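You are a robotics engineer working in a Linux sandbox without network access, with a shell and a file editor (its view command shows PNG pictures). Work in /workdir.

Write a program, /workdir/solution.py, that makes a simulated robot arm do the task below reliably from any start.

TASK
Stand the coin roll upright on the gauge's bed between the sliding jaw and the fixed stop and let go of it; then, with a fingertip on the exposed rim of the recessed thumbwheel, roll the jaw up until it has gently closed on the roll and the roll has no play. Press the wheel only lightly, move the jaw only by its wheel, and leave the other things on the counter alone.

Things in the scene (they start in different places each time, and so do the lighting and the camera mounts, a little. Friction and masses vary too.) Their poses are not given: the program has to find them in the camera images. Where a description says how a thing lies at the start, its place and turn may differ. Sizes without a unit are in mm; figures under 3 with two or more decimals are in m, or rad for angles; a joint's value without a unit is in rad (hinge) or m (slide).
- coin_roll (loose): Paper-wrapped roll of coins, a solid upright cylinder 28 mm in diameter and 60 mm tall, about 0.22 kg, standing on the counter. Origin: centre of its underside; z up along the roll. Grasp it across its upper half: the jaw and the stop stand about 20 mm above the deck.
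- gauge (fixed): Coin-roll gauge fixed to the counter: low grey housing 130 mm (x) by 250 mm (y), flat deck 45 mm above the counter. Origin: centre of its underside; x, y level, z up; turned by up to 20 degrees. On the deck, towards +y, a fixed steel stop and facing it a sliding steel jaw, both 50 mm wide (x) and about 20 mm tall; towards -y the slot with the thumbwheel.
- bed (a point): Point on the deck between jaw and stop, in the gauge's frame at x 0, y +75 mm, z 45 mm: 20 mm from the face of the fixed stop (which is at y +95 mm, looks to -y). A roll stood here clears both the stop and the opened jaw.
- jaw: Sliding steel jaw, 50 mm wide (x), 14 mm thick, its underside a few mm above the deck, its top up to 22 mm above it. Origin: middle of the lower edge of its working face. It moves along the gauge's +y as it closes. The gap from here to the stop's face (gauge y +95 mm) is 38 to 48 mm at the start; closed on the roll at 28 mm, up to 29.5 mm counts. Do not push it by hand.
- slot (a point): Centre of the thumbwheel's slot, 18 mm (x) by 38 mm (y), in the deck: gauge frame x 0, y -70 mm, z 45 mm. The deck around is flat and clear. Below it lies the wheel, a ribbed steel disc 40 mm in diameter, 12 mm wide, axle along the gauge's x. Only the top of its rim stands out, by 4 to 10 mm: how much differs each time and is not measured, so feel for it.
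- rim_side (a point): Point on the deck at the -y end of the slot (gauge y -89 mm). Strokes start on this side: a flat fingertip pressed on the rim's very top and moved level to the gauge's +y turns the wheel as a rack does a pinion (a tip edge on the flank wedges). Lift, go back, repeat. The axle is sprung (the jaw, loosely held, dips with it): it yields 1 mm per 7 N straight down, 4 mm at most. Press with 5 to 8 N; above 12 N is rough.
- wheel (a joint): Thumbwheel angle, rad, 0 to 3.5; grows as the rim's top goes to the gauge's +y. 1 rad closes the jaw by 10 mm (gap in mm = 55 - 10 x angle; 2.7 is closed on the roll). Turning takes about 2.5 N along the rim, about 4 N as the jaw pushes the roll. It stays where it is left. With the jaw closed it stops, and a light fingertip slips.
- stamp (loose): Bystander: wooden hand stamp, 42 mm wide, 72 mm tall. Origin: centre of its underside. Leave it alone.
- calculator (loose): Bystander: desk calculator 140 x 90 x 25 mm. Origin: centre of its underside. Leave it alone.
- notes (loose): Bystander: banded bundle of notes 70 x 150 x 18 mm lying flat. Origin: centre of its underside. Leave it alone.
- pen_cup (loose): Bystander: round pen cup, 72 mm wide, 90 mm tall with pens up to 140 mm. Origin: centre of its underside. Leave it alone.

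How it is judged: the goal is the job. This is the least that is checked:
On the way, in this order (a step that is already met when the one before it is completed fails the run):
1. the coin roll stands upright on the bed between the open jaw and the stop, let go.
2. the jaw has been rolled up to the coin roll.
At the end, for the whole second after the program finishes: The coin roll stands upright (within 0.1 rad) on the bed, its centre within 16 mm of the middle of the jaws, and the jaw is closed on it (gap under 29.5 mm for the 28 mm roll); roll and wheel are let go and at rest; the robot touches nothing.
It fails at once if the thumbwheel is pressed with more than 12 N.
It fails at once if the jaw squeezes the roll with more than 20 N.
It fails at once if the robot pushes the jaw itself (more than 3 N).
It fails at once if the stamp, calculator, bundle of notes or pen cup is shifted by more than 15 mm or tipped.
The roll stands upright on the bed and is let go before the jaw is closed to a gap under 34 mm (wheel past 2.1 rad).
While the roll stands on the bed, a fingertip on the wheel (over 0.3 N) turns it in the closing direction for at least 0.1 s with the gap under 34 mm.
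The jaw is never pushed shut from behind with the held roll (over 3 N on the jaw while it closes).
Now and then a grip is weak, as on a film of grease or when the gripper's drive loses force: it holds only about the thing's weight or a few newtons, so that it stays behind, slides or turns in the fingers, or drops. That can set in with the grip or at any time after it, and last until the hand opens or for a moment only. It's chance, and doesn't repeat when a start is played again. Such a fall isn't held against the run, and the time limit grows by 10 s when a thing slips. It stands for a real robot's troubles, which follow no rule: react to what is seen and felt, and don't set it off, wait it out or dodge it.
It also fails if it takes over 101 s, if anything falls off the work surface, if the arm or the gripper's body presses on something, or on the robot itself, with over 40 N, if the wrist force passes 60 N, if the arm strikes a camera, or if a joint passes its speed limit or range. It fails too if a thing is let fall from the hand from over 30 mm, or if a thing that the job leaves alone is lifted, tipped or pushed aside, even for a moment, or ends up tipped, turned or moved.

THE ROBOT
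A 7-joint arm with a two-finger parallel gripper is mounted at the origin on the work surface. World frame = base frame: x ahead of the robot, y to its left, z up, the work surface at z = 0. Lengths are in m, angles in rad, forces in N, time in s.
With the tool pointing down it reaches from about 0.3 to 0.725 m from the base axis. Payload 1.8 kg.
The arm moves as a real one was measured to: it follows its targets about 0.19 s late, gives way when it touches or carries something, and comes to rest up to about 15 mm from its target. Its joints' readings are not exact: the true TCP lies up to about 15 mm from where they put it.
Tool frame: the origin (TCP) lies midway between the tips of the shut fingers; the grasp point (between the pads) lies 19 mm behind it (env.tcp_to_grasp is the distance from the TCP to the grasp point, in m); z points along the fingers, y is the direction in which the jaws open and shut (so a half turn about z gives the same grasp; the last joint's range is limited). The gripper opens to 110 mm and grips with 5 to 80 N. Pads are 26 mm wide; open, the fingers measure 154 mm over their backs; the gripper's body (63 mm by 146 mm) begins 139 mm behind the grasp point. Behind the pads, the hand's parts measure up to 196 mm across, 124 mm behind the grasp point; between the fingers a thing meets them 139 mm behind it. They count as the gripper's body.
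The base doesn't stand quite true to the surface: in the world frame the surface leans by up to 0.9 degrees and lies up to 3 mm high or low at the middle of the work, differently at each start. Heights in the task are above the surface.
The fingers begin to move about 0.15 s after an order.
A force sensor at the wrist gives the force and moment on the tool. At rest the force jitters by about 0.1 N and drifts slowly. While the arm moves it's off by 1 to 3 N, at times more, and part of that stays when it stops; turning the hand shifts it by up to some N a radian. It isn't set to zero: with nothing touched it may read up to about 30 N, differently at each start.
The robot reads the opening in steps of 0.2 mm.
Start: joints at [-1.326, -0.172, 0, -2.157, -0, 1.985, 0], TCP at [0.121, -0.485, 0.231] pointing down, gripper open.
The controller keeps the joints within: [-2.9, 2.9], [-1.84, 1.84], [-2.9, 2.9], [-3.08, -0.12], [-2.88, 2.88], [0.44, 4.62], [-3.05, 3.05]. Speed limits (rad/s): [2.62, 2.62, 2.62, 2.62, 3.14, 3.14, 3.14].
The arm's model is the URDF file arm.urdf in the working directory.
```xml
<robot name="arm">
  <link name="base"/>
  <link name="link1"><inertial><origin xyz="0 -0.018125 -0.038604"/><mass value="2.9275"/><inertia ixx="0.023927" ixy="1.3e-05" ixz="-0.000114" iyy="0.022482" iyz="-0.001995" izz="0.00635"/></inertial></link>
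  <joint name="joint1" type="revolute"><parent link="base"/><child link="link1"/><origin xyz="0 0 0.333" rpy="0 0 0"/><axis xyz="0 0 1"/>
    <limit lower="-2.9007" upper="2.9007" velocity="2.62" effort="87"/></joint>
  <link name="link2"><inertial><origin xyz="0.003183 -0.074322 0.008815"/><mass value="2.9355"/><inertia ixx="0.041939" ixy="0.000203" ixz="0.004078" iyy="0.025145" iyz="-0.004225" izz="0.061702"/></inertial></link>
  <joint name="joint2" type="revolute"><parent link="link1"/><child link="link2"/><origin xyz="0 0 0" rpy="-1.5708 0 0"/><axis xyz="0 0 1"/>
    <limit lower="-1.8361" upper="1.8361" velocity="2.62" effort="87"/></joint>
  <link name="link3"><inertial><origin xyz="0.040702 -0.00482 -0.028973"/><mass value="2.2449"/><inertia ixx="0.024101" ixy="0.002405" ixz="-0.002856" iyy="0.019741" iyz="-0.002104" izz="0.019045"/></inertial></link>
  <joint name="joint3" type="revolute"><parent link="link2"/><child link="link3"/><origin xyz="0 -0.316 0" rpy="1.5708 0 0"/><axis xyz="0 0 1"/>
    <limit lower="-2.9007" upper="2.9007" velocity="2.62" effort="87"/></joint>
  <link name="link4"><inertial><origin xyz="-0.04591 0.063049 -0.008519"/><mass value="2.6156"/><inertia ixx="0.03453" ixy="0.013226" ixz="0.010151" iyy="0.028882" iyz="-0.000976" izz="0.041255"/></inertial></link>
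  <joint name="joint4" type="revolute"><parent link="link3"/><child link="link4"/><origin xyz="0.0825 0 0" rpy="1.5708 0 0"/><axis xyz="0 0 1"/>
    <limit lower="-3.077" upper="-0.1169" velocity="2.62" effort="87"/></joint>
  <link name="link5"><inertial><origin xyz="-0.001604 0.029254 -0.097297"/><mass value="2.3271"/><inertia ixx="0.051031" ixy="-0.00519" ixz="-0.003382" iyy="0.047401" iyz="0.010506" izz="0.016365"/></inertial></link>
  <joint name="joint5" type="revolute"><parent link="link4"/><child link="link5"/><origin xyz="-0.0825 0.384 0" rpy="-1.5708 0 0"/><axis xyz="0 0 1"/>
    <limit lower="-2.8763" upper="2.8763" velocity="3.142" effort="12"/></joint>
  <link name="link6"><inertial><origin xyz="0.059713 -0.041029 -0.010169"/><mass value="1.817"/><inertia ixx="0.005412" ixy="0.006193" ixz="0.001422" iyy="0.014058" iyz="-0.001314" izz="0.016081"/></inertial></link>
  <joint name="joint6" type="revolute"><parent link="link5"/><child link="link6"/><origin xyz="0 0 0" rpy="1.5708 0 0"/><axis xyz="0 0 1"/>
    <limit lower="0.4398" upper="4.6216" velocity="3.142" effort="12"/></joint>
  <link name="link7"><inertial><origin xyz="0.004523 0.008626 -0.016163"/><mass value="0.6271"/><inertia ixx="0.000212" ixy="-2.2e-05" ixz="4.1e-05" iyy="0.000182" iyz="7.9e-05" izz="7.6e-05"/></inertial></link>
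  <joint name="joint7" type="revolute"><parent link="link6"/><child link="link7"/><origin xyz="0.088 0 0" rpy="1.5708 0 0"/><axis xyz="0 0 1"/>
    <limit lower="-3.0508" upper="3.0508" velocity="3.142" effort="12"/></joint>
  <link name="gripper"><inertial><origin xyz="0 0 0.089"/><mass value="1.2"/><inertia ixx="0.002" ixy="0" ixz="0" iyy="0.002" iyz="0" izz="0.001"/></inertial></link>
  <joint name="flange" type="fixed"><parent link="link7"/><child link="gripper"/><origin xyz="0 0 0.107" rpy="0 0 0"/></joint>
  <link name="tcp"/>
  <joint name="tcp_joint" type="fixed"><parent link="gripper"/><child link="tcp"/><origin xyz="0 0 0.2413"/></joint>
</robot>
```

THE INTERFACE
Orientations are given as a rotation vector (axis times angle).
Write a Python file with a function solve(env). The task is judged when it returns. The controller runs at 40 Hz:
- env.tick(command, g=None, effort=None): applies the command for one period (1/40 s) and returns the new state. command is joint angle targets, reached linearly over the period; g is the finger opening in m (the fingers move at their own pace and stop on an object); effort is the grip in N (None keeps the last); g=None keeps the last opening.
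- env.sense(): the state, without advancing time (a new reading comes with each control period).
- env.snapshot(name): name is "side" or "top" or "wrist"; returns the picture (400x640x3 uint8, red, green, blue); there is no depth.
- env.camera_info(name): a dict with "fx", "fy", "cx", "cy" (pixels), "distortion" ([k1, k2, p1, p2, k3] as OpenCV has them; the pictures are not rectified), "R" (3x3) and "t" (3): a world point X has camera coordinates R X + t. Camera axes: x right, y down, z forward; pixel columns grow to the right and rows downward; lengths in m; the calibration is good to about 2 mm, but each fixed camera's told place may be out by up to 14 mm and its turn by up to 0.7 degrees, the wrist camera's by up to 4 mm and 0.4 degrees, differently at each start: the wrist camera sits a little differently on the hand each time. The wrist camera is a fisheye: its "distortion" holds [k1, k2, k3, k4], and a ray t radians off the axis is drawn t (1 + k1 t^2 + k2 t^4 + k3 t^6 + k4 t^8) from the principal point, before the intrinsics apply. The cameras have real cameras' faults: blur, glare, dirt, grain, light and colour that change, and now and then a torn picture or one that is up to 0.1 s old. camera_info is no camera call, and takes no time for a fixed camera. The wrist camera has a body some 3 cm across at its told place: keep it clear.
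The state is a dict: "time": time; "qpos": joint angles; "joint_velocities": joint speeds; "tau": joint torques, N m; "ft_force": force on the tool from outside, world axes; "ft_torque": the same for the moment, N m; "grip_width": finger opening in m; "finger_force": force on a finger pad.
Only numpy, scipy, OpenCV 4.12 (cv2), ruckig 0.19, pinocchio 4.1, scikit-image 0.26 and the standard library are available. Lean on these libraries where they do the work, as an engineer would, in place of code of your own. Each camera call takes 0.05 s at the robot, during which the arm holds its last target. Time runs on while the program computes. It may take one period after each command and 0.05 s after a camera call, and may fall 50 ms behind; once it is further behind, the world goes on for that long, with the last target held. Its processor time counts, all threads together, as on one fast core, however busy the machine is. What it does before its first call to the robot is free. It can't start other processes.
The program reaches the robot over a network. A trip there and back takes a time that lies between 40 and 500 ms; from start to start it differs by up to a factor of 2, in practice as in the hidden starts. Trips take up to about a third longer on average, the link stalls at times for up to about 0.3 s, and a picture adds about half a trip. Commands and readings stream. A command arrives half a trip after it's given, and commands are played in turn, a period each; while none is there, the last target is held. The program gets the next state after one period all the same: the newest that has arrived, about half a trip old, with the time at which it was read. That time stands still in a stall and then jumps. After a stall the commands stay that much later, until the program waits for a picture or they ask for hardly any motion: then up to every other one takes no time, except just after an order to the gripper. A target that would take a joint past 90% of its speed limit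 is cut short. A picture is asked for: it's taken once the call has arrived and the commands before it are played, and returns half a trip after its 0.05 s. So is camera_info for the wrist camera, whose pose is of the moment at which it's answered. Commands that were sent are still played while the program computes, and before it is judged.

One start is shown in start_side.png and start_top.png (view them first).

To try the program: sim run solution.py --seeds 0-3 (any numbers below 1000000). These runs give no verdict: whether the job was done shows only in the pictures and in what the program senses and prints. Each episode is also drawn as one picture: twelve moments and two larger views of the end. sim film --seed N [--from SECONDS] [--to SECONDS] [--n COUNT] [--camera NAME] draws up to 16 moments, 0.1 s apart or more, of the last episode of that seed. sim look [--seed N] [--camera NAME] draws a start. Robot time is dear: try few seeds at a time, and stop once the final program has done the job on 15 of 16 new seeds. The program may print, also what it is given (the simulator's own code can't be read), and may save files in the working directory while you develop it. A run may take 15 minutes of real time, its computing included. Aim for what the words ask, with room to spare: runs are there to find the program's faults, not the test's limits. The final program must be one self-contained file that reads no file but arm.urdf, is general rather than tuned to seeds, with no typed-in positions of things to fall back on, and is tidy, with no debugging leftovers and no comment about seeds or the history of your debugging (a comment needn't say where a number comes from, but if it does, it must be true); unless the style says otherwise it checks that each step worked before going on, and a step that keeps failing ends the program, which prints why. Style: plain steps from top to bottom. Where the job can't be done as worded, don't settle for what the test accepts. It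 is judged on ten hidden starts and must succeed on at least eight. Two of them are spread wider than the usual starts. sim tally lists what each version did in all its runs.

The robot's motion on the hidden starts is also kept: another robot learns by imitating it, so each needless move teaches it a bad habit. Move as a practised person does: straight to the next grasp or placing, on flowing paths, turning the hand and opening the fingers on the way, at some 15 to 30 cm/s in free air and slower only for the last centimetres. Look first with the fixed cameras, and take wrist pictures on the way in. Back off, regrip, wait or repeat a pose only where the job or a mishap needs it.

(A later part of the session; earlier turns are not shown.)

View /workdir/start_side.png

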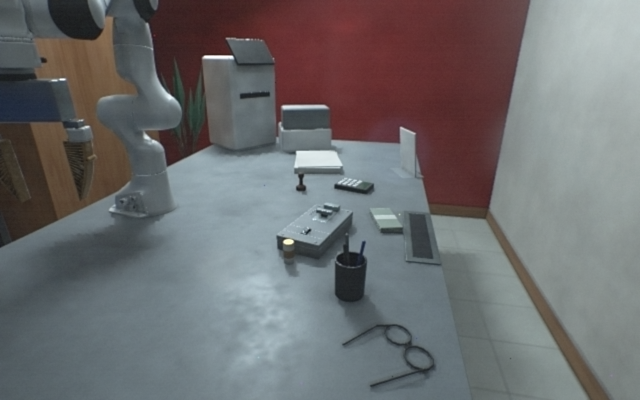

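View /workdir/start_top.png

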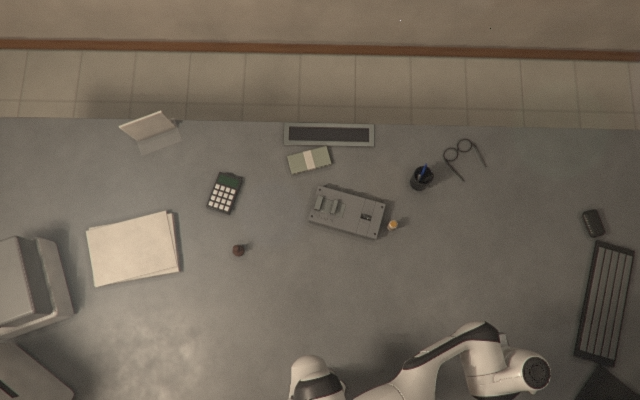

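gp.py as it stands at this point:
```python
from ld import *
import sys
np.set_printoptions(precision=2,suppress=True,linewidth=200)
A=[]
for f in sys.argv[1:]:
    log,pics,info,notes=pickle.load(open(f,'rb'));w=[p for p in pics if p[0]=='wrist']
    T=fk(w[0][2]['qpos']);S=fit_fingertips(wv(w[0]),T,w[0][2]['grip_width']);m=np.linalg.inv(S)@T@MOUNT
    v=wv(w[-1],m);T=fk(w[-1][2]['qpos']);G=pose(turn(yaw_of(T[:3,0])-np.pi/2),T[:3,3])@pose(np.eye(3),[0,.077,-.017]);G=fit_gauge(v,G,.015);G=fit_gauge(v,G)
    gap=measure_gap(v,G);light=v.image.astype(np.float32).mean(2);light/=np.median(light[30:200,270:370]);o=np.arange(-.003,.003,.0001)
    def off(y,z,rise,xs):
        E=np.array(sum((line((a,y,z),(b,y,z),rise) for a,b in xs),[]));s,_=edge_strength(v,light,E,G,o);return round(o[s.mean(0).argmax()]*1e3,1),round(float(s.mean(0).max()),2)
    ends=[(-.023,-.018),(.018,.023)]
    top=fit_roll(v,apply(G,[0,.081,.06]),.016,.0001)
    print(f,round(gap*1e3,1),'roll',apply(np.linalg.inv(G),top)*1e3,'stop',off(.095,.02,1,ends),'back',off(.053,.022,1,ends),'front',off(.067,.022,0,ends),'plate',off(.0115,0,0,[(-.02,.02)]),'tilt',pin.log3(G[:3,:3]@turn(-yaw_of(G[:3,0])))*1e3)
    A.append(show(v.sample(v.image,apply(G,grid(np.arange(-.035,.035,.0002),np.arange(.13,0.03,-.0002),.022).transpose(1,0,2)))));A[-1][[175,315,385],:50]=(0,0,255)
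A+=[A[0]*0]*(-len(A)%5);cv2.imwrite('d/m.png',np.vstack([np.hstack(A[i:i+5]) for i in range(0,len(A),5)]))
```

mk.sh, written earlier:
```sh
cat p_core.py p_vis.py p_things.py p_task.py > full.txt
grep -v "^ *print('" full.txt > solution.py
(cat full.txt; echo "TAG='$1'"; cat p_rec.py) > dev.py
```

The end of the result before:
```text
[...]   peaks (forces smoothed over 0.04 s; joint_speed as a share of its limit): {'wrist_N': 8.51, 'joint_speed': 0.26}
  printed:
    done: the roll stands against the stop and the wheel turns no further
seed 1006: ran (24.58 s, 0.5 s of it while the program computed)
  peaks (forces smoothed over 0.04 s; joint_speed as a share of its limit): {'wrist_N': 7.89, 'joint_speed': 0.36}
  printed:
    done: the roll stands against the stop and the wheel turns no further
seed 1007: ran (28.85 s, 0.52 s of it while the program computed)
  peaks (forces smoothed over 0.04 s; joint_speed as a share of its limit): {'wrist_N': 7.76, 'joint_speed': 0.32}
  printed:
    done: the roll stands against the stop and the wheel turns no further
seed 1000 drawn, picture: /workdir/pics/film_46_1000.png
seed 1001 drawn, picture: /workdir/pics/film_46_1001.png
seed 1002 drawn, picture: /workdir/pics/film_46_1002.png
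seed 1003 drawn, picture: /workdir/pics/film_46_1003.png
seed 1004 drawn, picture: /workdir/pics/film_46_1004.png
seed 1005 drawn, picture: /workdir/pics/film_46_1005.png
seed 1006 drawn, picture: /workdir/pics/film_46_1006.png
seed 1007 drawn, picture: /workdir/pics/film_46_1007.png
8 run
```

```bash
cd /workdir; sim run solution.py --seeds 1008-1015 | grep -v drawn; python3 - <<'E'
import cv2,numpy as np,glob
A=[]
for s in range(1000,1016):
    im=cv2.imread(glob.glob(f'pics/film_*_{s}.png')[0]);c=cv2.resize(im[775:895,245:355],None,fx=4,fy=4,interpolation=cv2.INTER_CUBIC);c=np.clip(c*(130/np.median(c)),0,255).astype(np.uint8);cv2.putText(c,str(s),(5,20),0,.7,(0,0,255),2);A.append(c)
cv2.imwrite('d/m.png',np.vstack([np.hstack(A[i:i+4]) for i in range(0,16,4)]))
B=[]
for s in range(1000,1016):
    im=cv2.imread(glob.glob(f'pics/film_*_{s}.png')[0]);a=im[50:200,60:240];b=im[500:650,960:1140];B.append(cv2.resize(np.hstack([a,b]),None,fx=1.3,fy=1.3))
cv2.imwrite('d/m2.png',np.vstack([np.hstack(B[i:i+4]) for i in range(0,16,4)]))
E
```

View /workdir/d/m.png

View /workdir/d/m2.png

```text
seed 1008: ran (35.85 s, 0.69 s of it while the program computed)
  peaks (forces smoothed over 0.04 s; joint_speed as a share of its limit): {'wrist_N': 7.79, 'joint_speed': 0.41}
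  printed:
    done: the roll stands against the stop and the wheel turns no further
seed 1009: ran (30.26 s, 0.6 s of it while the program computed)
  peaks (forces smoothed over 0.04 s; joint_speed as a share of its limit): {'wrist_N': 9.09, 'joint_speed': 0.35}
  printed:
    done: the roll stands against the stop and the wheel turns no further
seed 1010: ran (31.9 s, 0.62 s of it while the program computed)
  peaks (forces smoothed over 0.04 s; joint_speed as a share of its limit): {'wrist_N': 7.81, 'joint_speed': 0.4}
  printed:
    done: the roll stands against the stop and the wheel turns no further
seed 1011: ran (34.43 s, 0.7 s of it while the program computed)
  peaks (forces smoothed over 0.04 s; joint_speed as a share of its limit): {'wrist_N': 9.04, 'joint_speed': 0.35}
  printed:
    stopped: the jaw does not close; the roll still has 1.2 mm of play to the stop
seed 1012: ran (24.91 s, 0.4 s of it while the program computed)
  peaks (forces smoothed over 0.04 s; joint_speed as a share of its limit): {'wrist_N': 8.23, 'joint_speed': 0.36}
  printed:
    done: the roll stands against the stop and the wheel turns no further
seed 1013: ran (25.78 s, 0.52 s of it while the program computed)
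  peaks (forces smoothed over 0.04 s; joint_speed as a share of its limit): {'wrist_N': 7.87, 'joint_speed': 0.39}
  printed:
    done: the roll stands against the stop and the wheel turns no further
seed 1014: ran (24.32 s, 0.53 s of it while the program computed)
  peaks (forces smoothed over 0.04 s; joint_speed as a share of its limit): {'wrist_N': 7.92, 'joint_speed': 0.35}
  printed:
    done: the roll stands against the stop and the wheel turns no further
seed 1015: ran (31.07 s, 0.62 s of it while the program computed)
  peaks (forces smoothed over 0.04 s; joint_speed as a share of its limit): {'wrist_N': 7.93, 'joint_speed': 0.35}
  printed:
    done: the roll stands against the stop and the wheel turns no further
8 run
```

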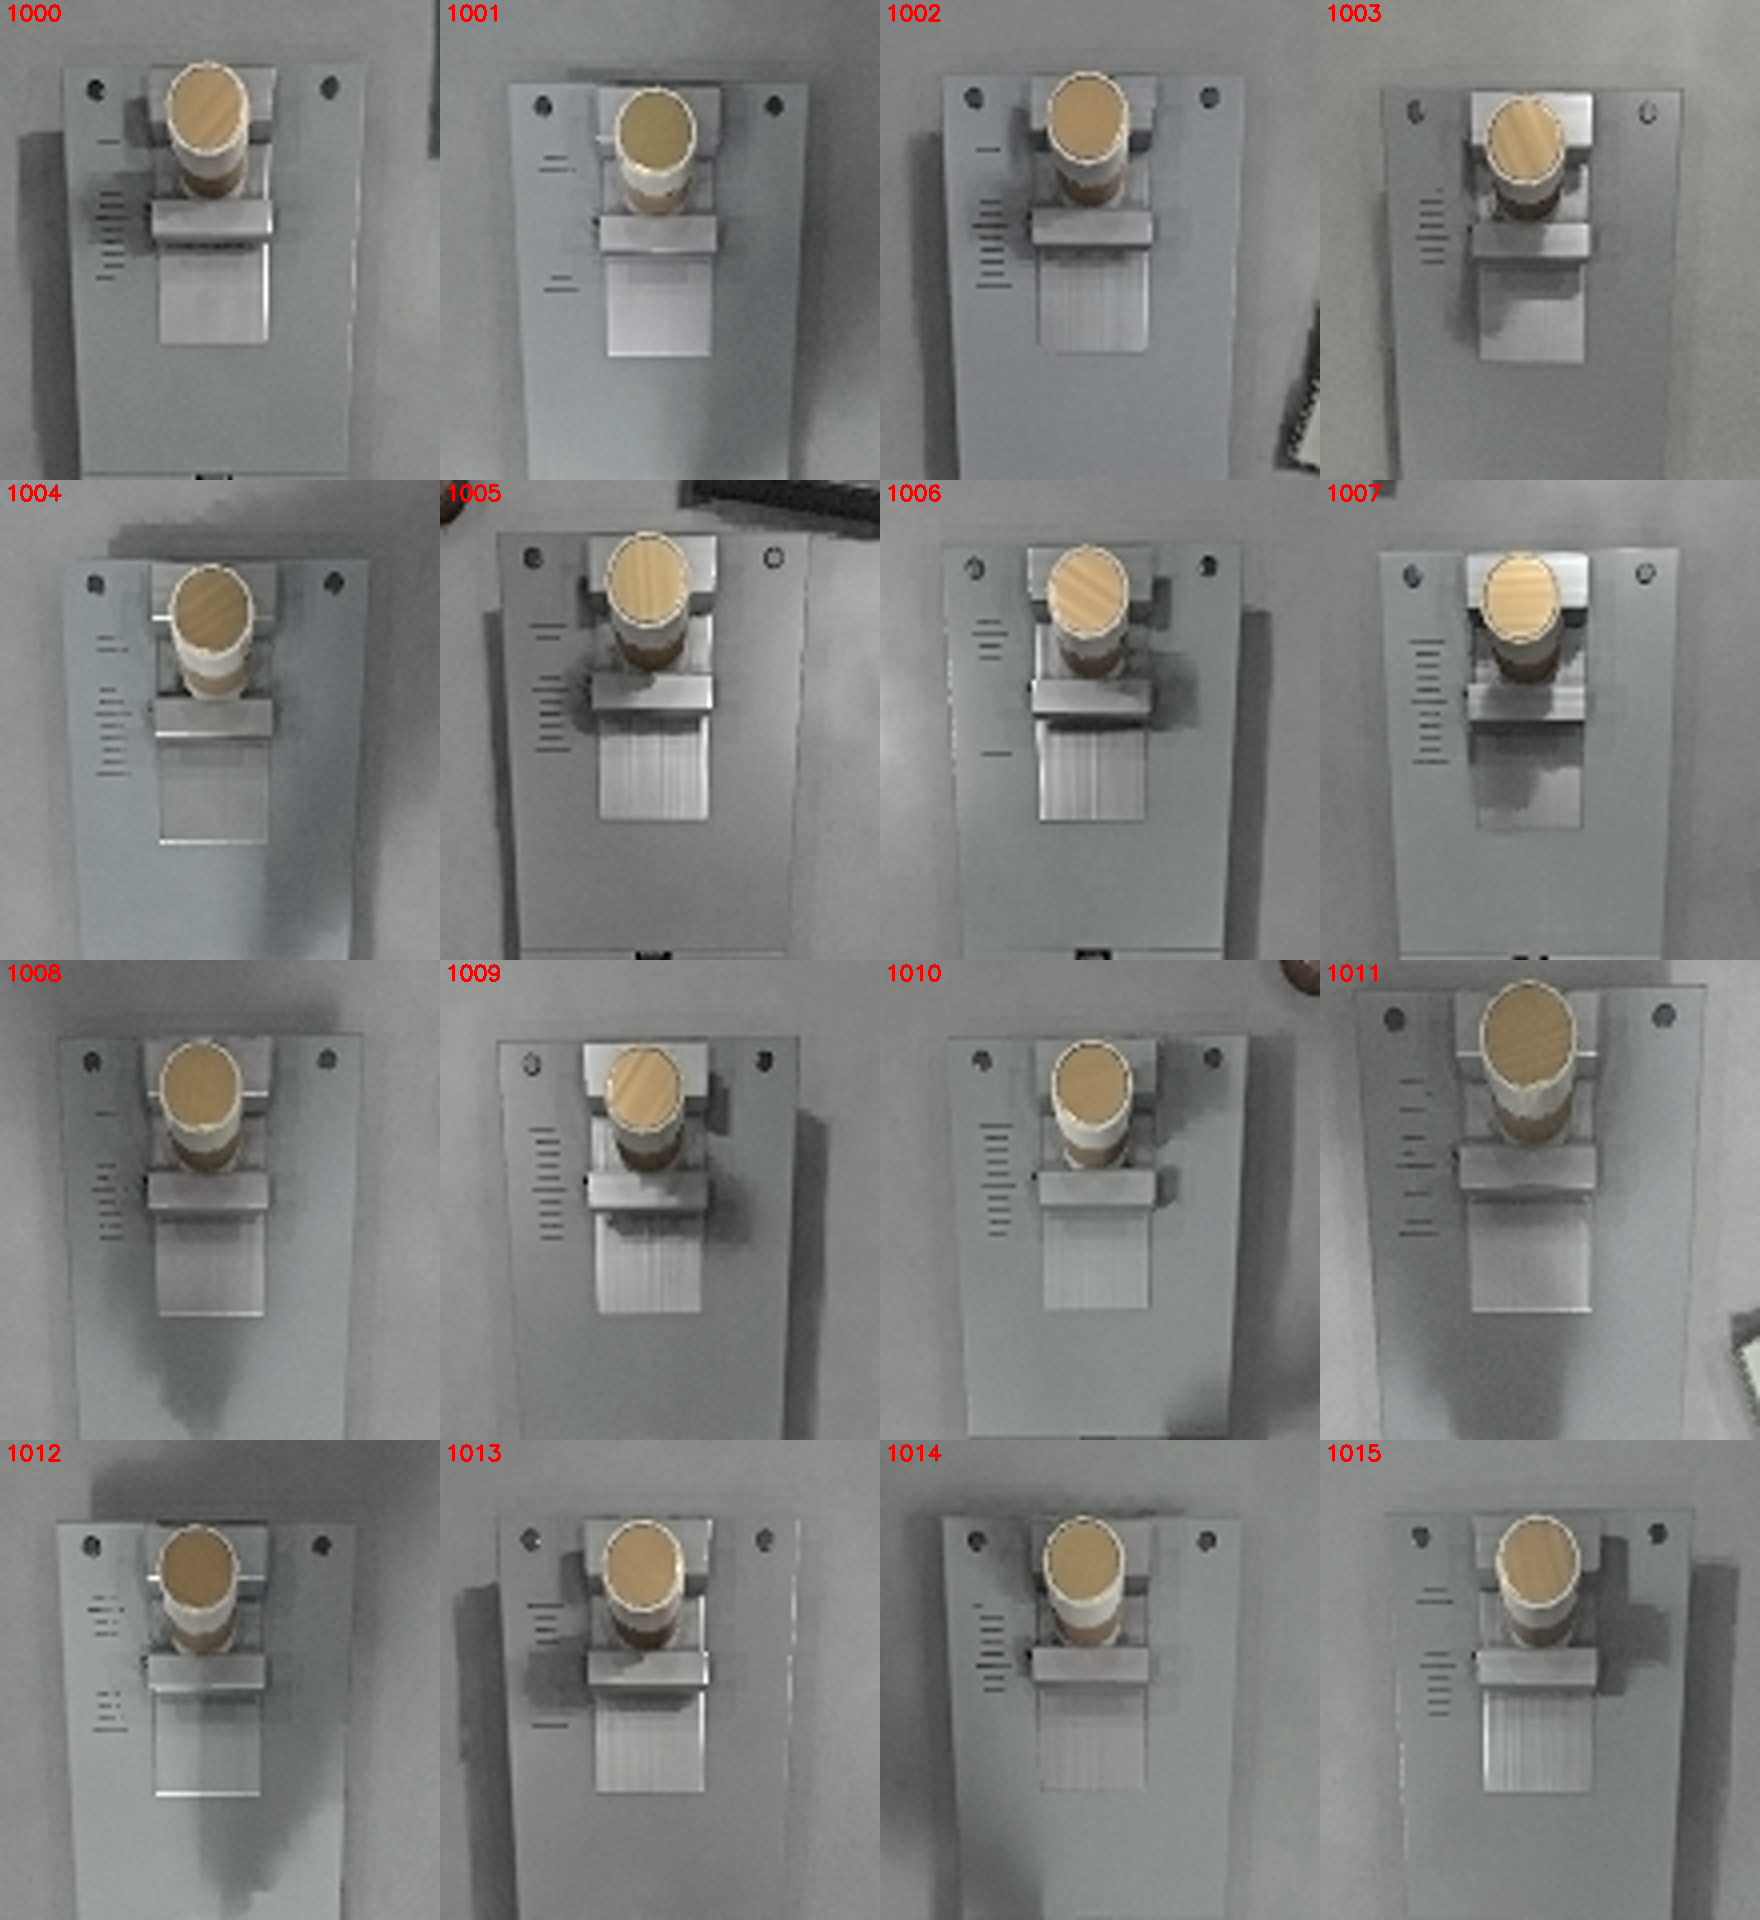

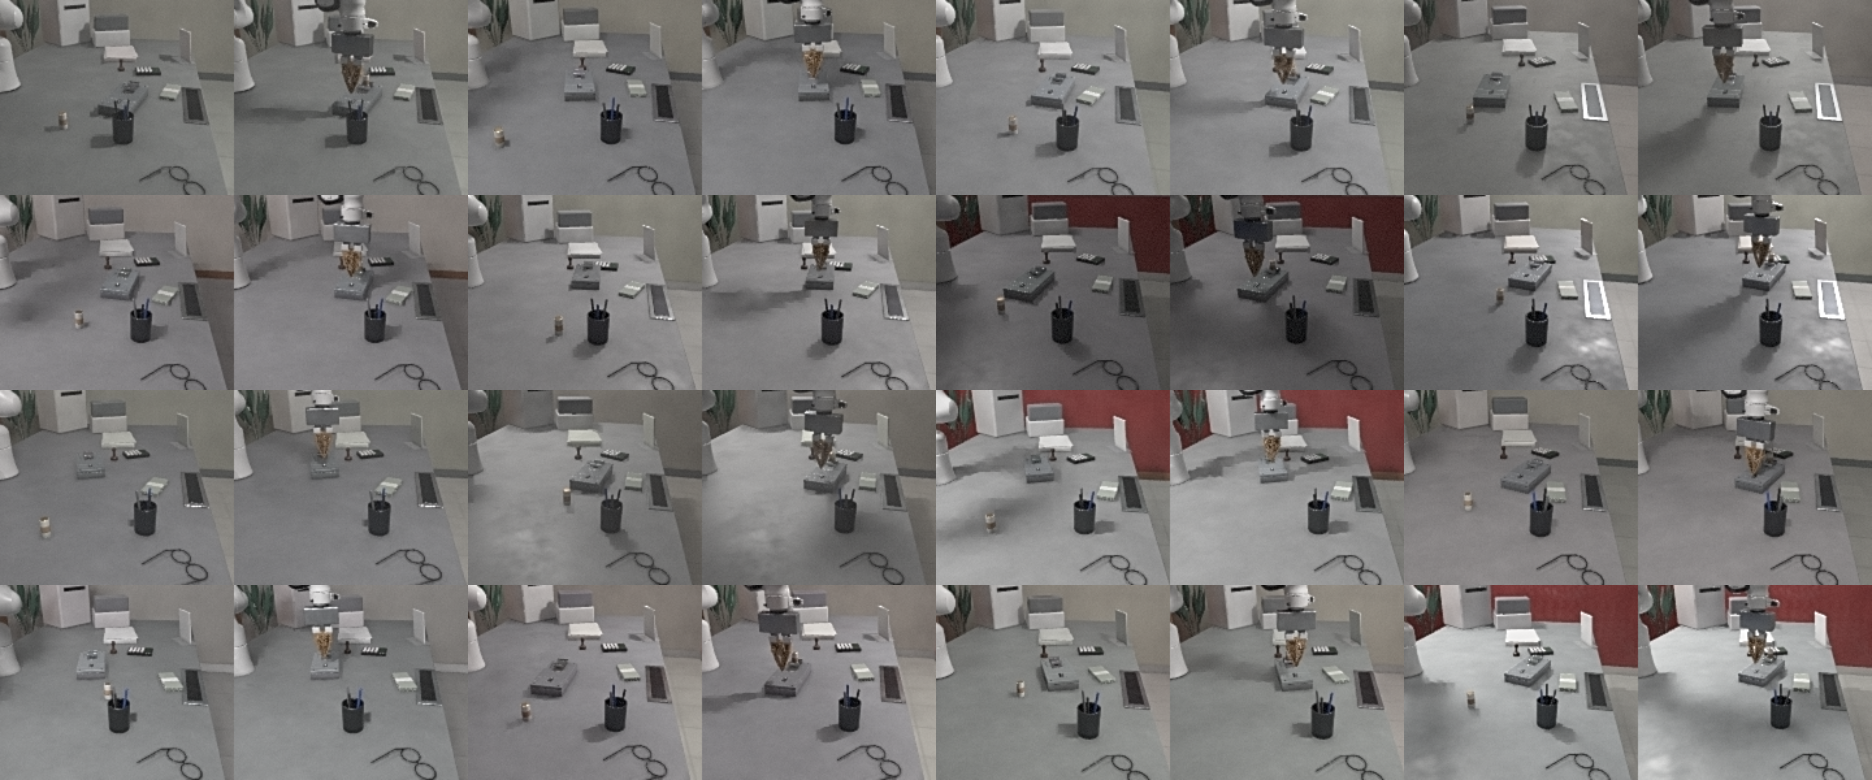

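```bash
cd /workdir; sim run dev.py --seeds 1011; python3 gp.py d/n_* d/m_624.pkl; sim tally | tail -8; grep -n "print\|open(" solution.py
```

View /workdir/d/m.png

```text
seed 1011: ran (34.48 s, 0.87 s of it while the program computed)
  peaks (forces smoothed over 0.04 s; joint_speed as a share of its limit): {'wrist_N': 8.98, 'joint_speed': 0.35}
  printed:
    log 9831
    top [ 0.45110778 -0.28140995  0.06007022] cup [ 2.64000000e-01 -7.60000000e-02 -7.02202545e-05] 1.2653637076958892
    held [ 0.00293287 -0.0002333   0.03065628] 0.021480712369287783
    seat [ 0.00071445 -0.00107339  0.00167285]
    inspect 0.04029999999999961 [0.0009 0.0745 0.0597] 13.375
    stroke [16.8 14.9  4.7 -0.2  6.4  3.5]
    inspect 0.0330999999999994 [0.0014 0.0786 0.0597] 18.5833
    stroke [11.7  9.7  4.  -0.5  5.8  4.7]
    inspect 0.03169999999999936 [0.0016 0.0799 0.0598] 23.7417
    stroke [ 9.2  7.6  4.  -0.3  6.6  5.3]
    inspect 0.031899999999999366 [0.0019 0.0798 0.0598] 28.35
    stroke [ 9.4  7.5  3.8 -0.2  6.8  5.6]
    inspect 0.031899999999999366 [0.002  0.0797 0.0598] 32.9167
    stopped: the jaw does not close; the roll still has 1.3 mm of play to the stop
seed 1011 drawn, picture: /workdir/pics/film_55_1011.png
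1 run
d/n_9831.pkl 31.8 roll [ 1.59 79.75 59.95] stop (np.float64(-1.9), 0.34) back (np.float64(-1.7), 0.7) front (np.float64(-2.2), 0.68) plate (np.float64(-1.8), 0.76) tilt [-16.09  -8.58  -0.08]
d/m_624.pkl 27.6 roll [ 0.22 81.08 59.99] stop (np.float64(-0.4), 0.57) back (np.float64(0.2), 0.81) front (np.float64(-1.0), 0.39) plate (np.float64(-0.6), 0.41) tilt [-14.22  -3.18  -0.04]
version 13, dev_30.py: 1 runs, on seeds 30; peak wrist force 8 N, highest fall 29 mm, largest shift of a thing to be left alone 0 mm
version 14, dev_31.py: 1 runs, on seeds 31; peak wrist force 4 N, highest fall 19 mm, largest shift of a thing to be left alone 0 mm
version 15, dev_32.py: 1 runs, on seeds 32; peak wrist force 8 N, highest fall 3 mm, largest shift of a thing to be left alone 0 mm
version 16, dev_31.py: 1 runs, on seeds 31; peak wrist force 8 N, highest fall 18 mm, largest shift of a thing to be left alone 0 mm
version 17, dev_32.py: 1 runs, on seeds 32; peak wrist force 12 N, highest fall 26 mm, largest shift of a thing to be left alone 0 mm
version 18, dev_33.py: 1 runs, on seeds 33; peak wrist force 9 N, highest fall 70 mm, largest shift of a thing to be left alone 0 mm
version 19, solution.py as it stands: 16 runs, on seeds 1000-1015; peak wrist force 9 N, highest fall 1 mm, largest shift of a thing to be left alone 0 mm
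version 20, dev.py: 1 runs, on seeds 1011; peak wrist force 9 N, highest fall 0 mm, largest shift of a thing to be left alone 0 mm
877:            print("mishap:", mishap)
883:    print("done: the roll stands against the stop and the wheel turns no further")
891:        print("stopped:", reason)
```

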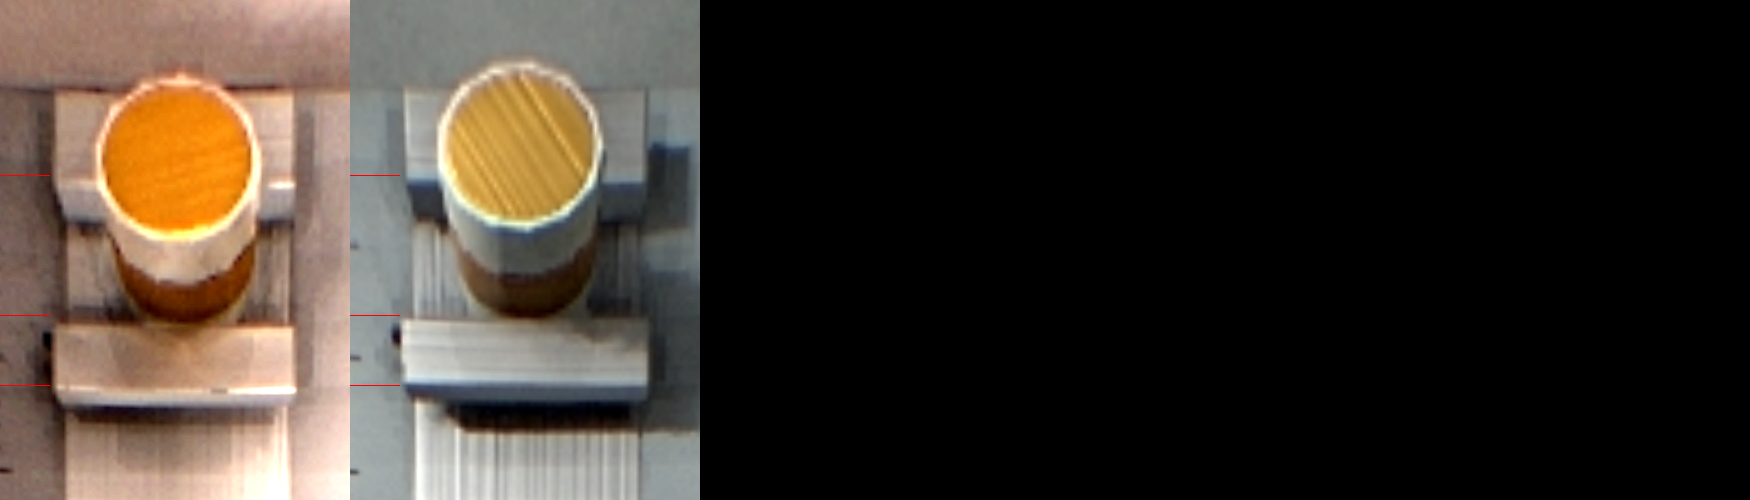

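```bash
cd /workdir; sim tally; mkdir -p scratch; mv a.py b.py dev*.py p_*.py probe*.py lib.py ld.py obs.py pl.py gp.py full.py full.txt mk.sh d tops scratch/; rm -rf __pycache__; ls
```

```text
versions 1-8: 17 runs
version 9, dev.py: 4 runs, on seeds 112,114,119,140; peak wrist force 27 N, highest fall 0 mm, largest shift of a thing to be left alone 93 mm
version 10, dev.py: 4 runs, on seeds 114,119,135,142; peak wrist force 11 N, highest fall 0 mm, largest shift of a thing to be left alone 0 mm
version 11, dev.py: 6 runs, on seeds 3,11,20-22,119; peak wrist force 9 N, highest fall 0 mm, largest shift of a thing to be left alone 0 mm
version 12, dev_7.py: 1 runs, on seeds 7; peak wrist force 8 N, highest fall 69 mm, largest shift of a thing to be left alone 0 mm
version 13, dev_30.py: 1 runs, on seeds 30; peak wrist force 8 N, highest fall 29 mm, largest shift of a thing to be left alone 0 mm
version 14, dev_31.py: 1 runs, on seeds 31; peak wrist force 4 N, highest fall 19 mm, largest shift of a thing to be left alone 0 mm
version 15, dev_32.py: 1 runs, on seeds 32; peak wrist force 8 N, highest fall 3 mm, largest shift of a thing to be left alone 0 mm
version 16, dev_31.py: 1 runs, on seeds 31; peak wrist force 8 N, highest fall 18 mm, largest shift of a thing to be left alone 0 mm
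version 17, dev_32.py: 1 runs, on seeds 32; peak wrist force 12 N, highest fall 26 mm, largest shift of a thing to be left alone 0 mm
version 18, dev_33.py: 1 runs, on seeds 33; peak wrist force 9 N, highest fall 70 mm, largest shift of a thing to be left alone 0 mm
version 19, solution.py as it stands: 16 runs, on seeds 1000-1015; peak wrist force 9 N, highest fall 1 mm, largest shift of a thing to be left alone 0 mm
version 20, dev.py: 1 runs, on seeds 1011; peak wrist force 9 N, highest fall 0 mm, largest shift of a thing to be left alone 0 mm
arm.urdf
pics
scratch
solution.py
start_side.png
start_top.png
```

```bash
cd /workdir; (cat solution.py; cat <<'E'

_inspect=inspect;_n=[]
def inspect(c,g):
    if not _n:
        _n.append(1);c.wrist();raise Mishap("forced")
    return _inspect(c,g)
E
) > forced.py; sim run forced.py --seeds 114; sim run solution.py --seeds 112,140; mv forced.py scratch/; sim tally | tail -3
python3 - <<'E'
import cv2,numpy as np
A=[np.hstack([im[0:225,0:300],im[450:675,900:1200],cv2.resize(im[675:,600:],(300,225))]) for im in(cv2.imread(f'pics/film_21_{s}.png') for s in(112,114,119,140))]
cv2.imwrite('scratch/m.png',np.vstack(A))
E
```

View /workdir/scratch/m.png

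```text
seed 114: ran (35.29 s, 0.76 s of it while the program computed)
  peaks (forces smoothed over 0.04 s; joint_speed as a share of its limit): {'wrist_N': 8.02, 'joint_speed': 0.41}
  printed:
    mishap: forced
    done: the roll stands against the stop and the wheel turns no further
seed 114 drawn, picture: /workdir/pics/film_56_114.png
1 run
seed 112: ran (28.71 s, 0.7 s of it while the program computed)
  peaks (forces smoothed over 0.04 s; joint_speed as a share of its limit): {'wrist_N': 8.49, 'joint_speed': 0.4}
  printed:
    done: the roll stands against the stop and the wheel turns no further
seed 140: ran (29.69 s, 0.61 s of it while the program computed)
  peaks (forces smoothed over 0.04 s; joint_speed as a share of its limit): {'wrist_N': 8.48, 'joint_speed': 0.24}
  printed:
    done: the roll stands against the stop and the wheel turns no further
seed 112 drawn, picture: /workdir/pics/film_58_112.png
seed 140 drawn, picture: /workdir/pics/film_58_140.png
2 run
version 19, solution.py as it stands: 18 runs, on seeds 112,140,1000-1015; peak wrist force 9 N, highest fall 1 mm, largest shift of a thing to be left alone 0 mm
version 20, dev.py: 1 runs, on seeds 1011; peak wrist force 9 N, highest fall 0 mm, largest shift of a thing to be left alone 0 mm
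version 21, forced.py: 1 runs, on seeds 114; peak wrist force 8 N, highest fall 0 mm, largest shift of a thing to be left alone 0 mm
```

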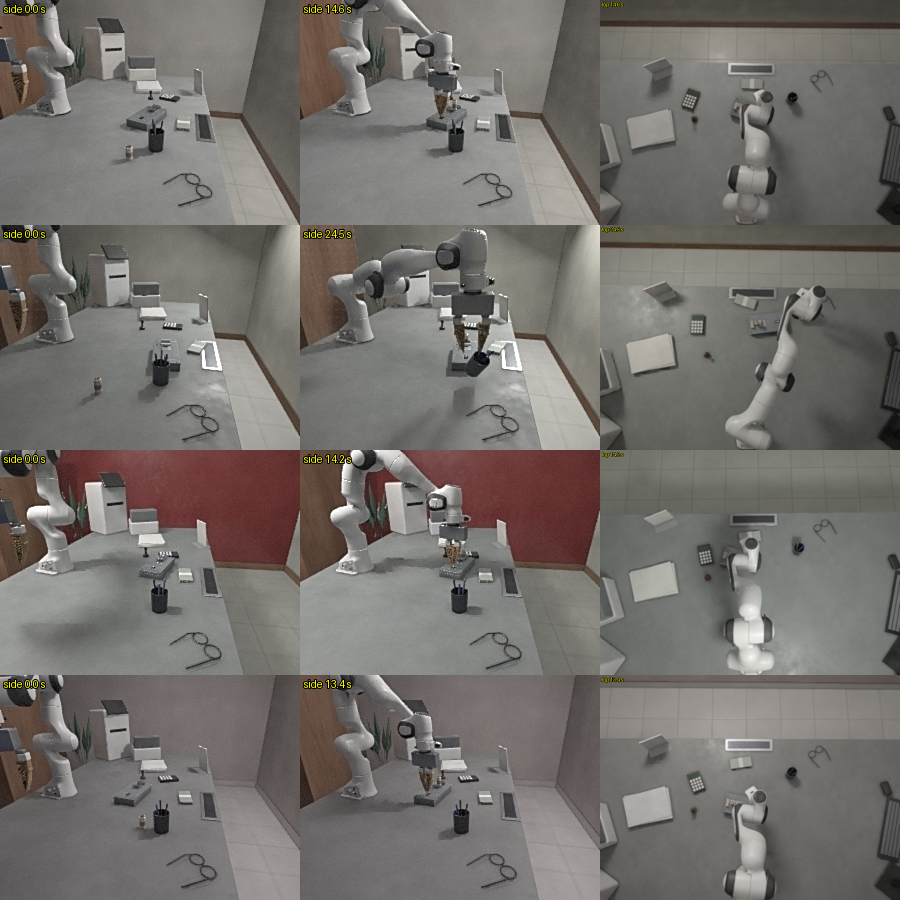

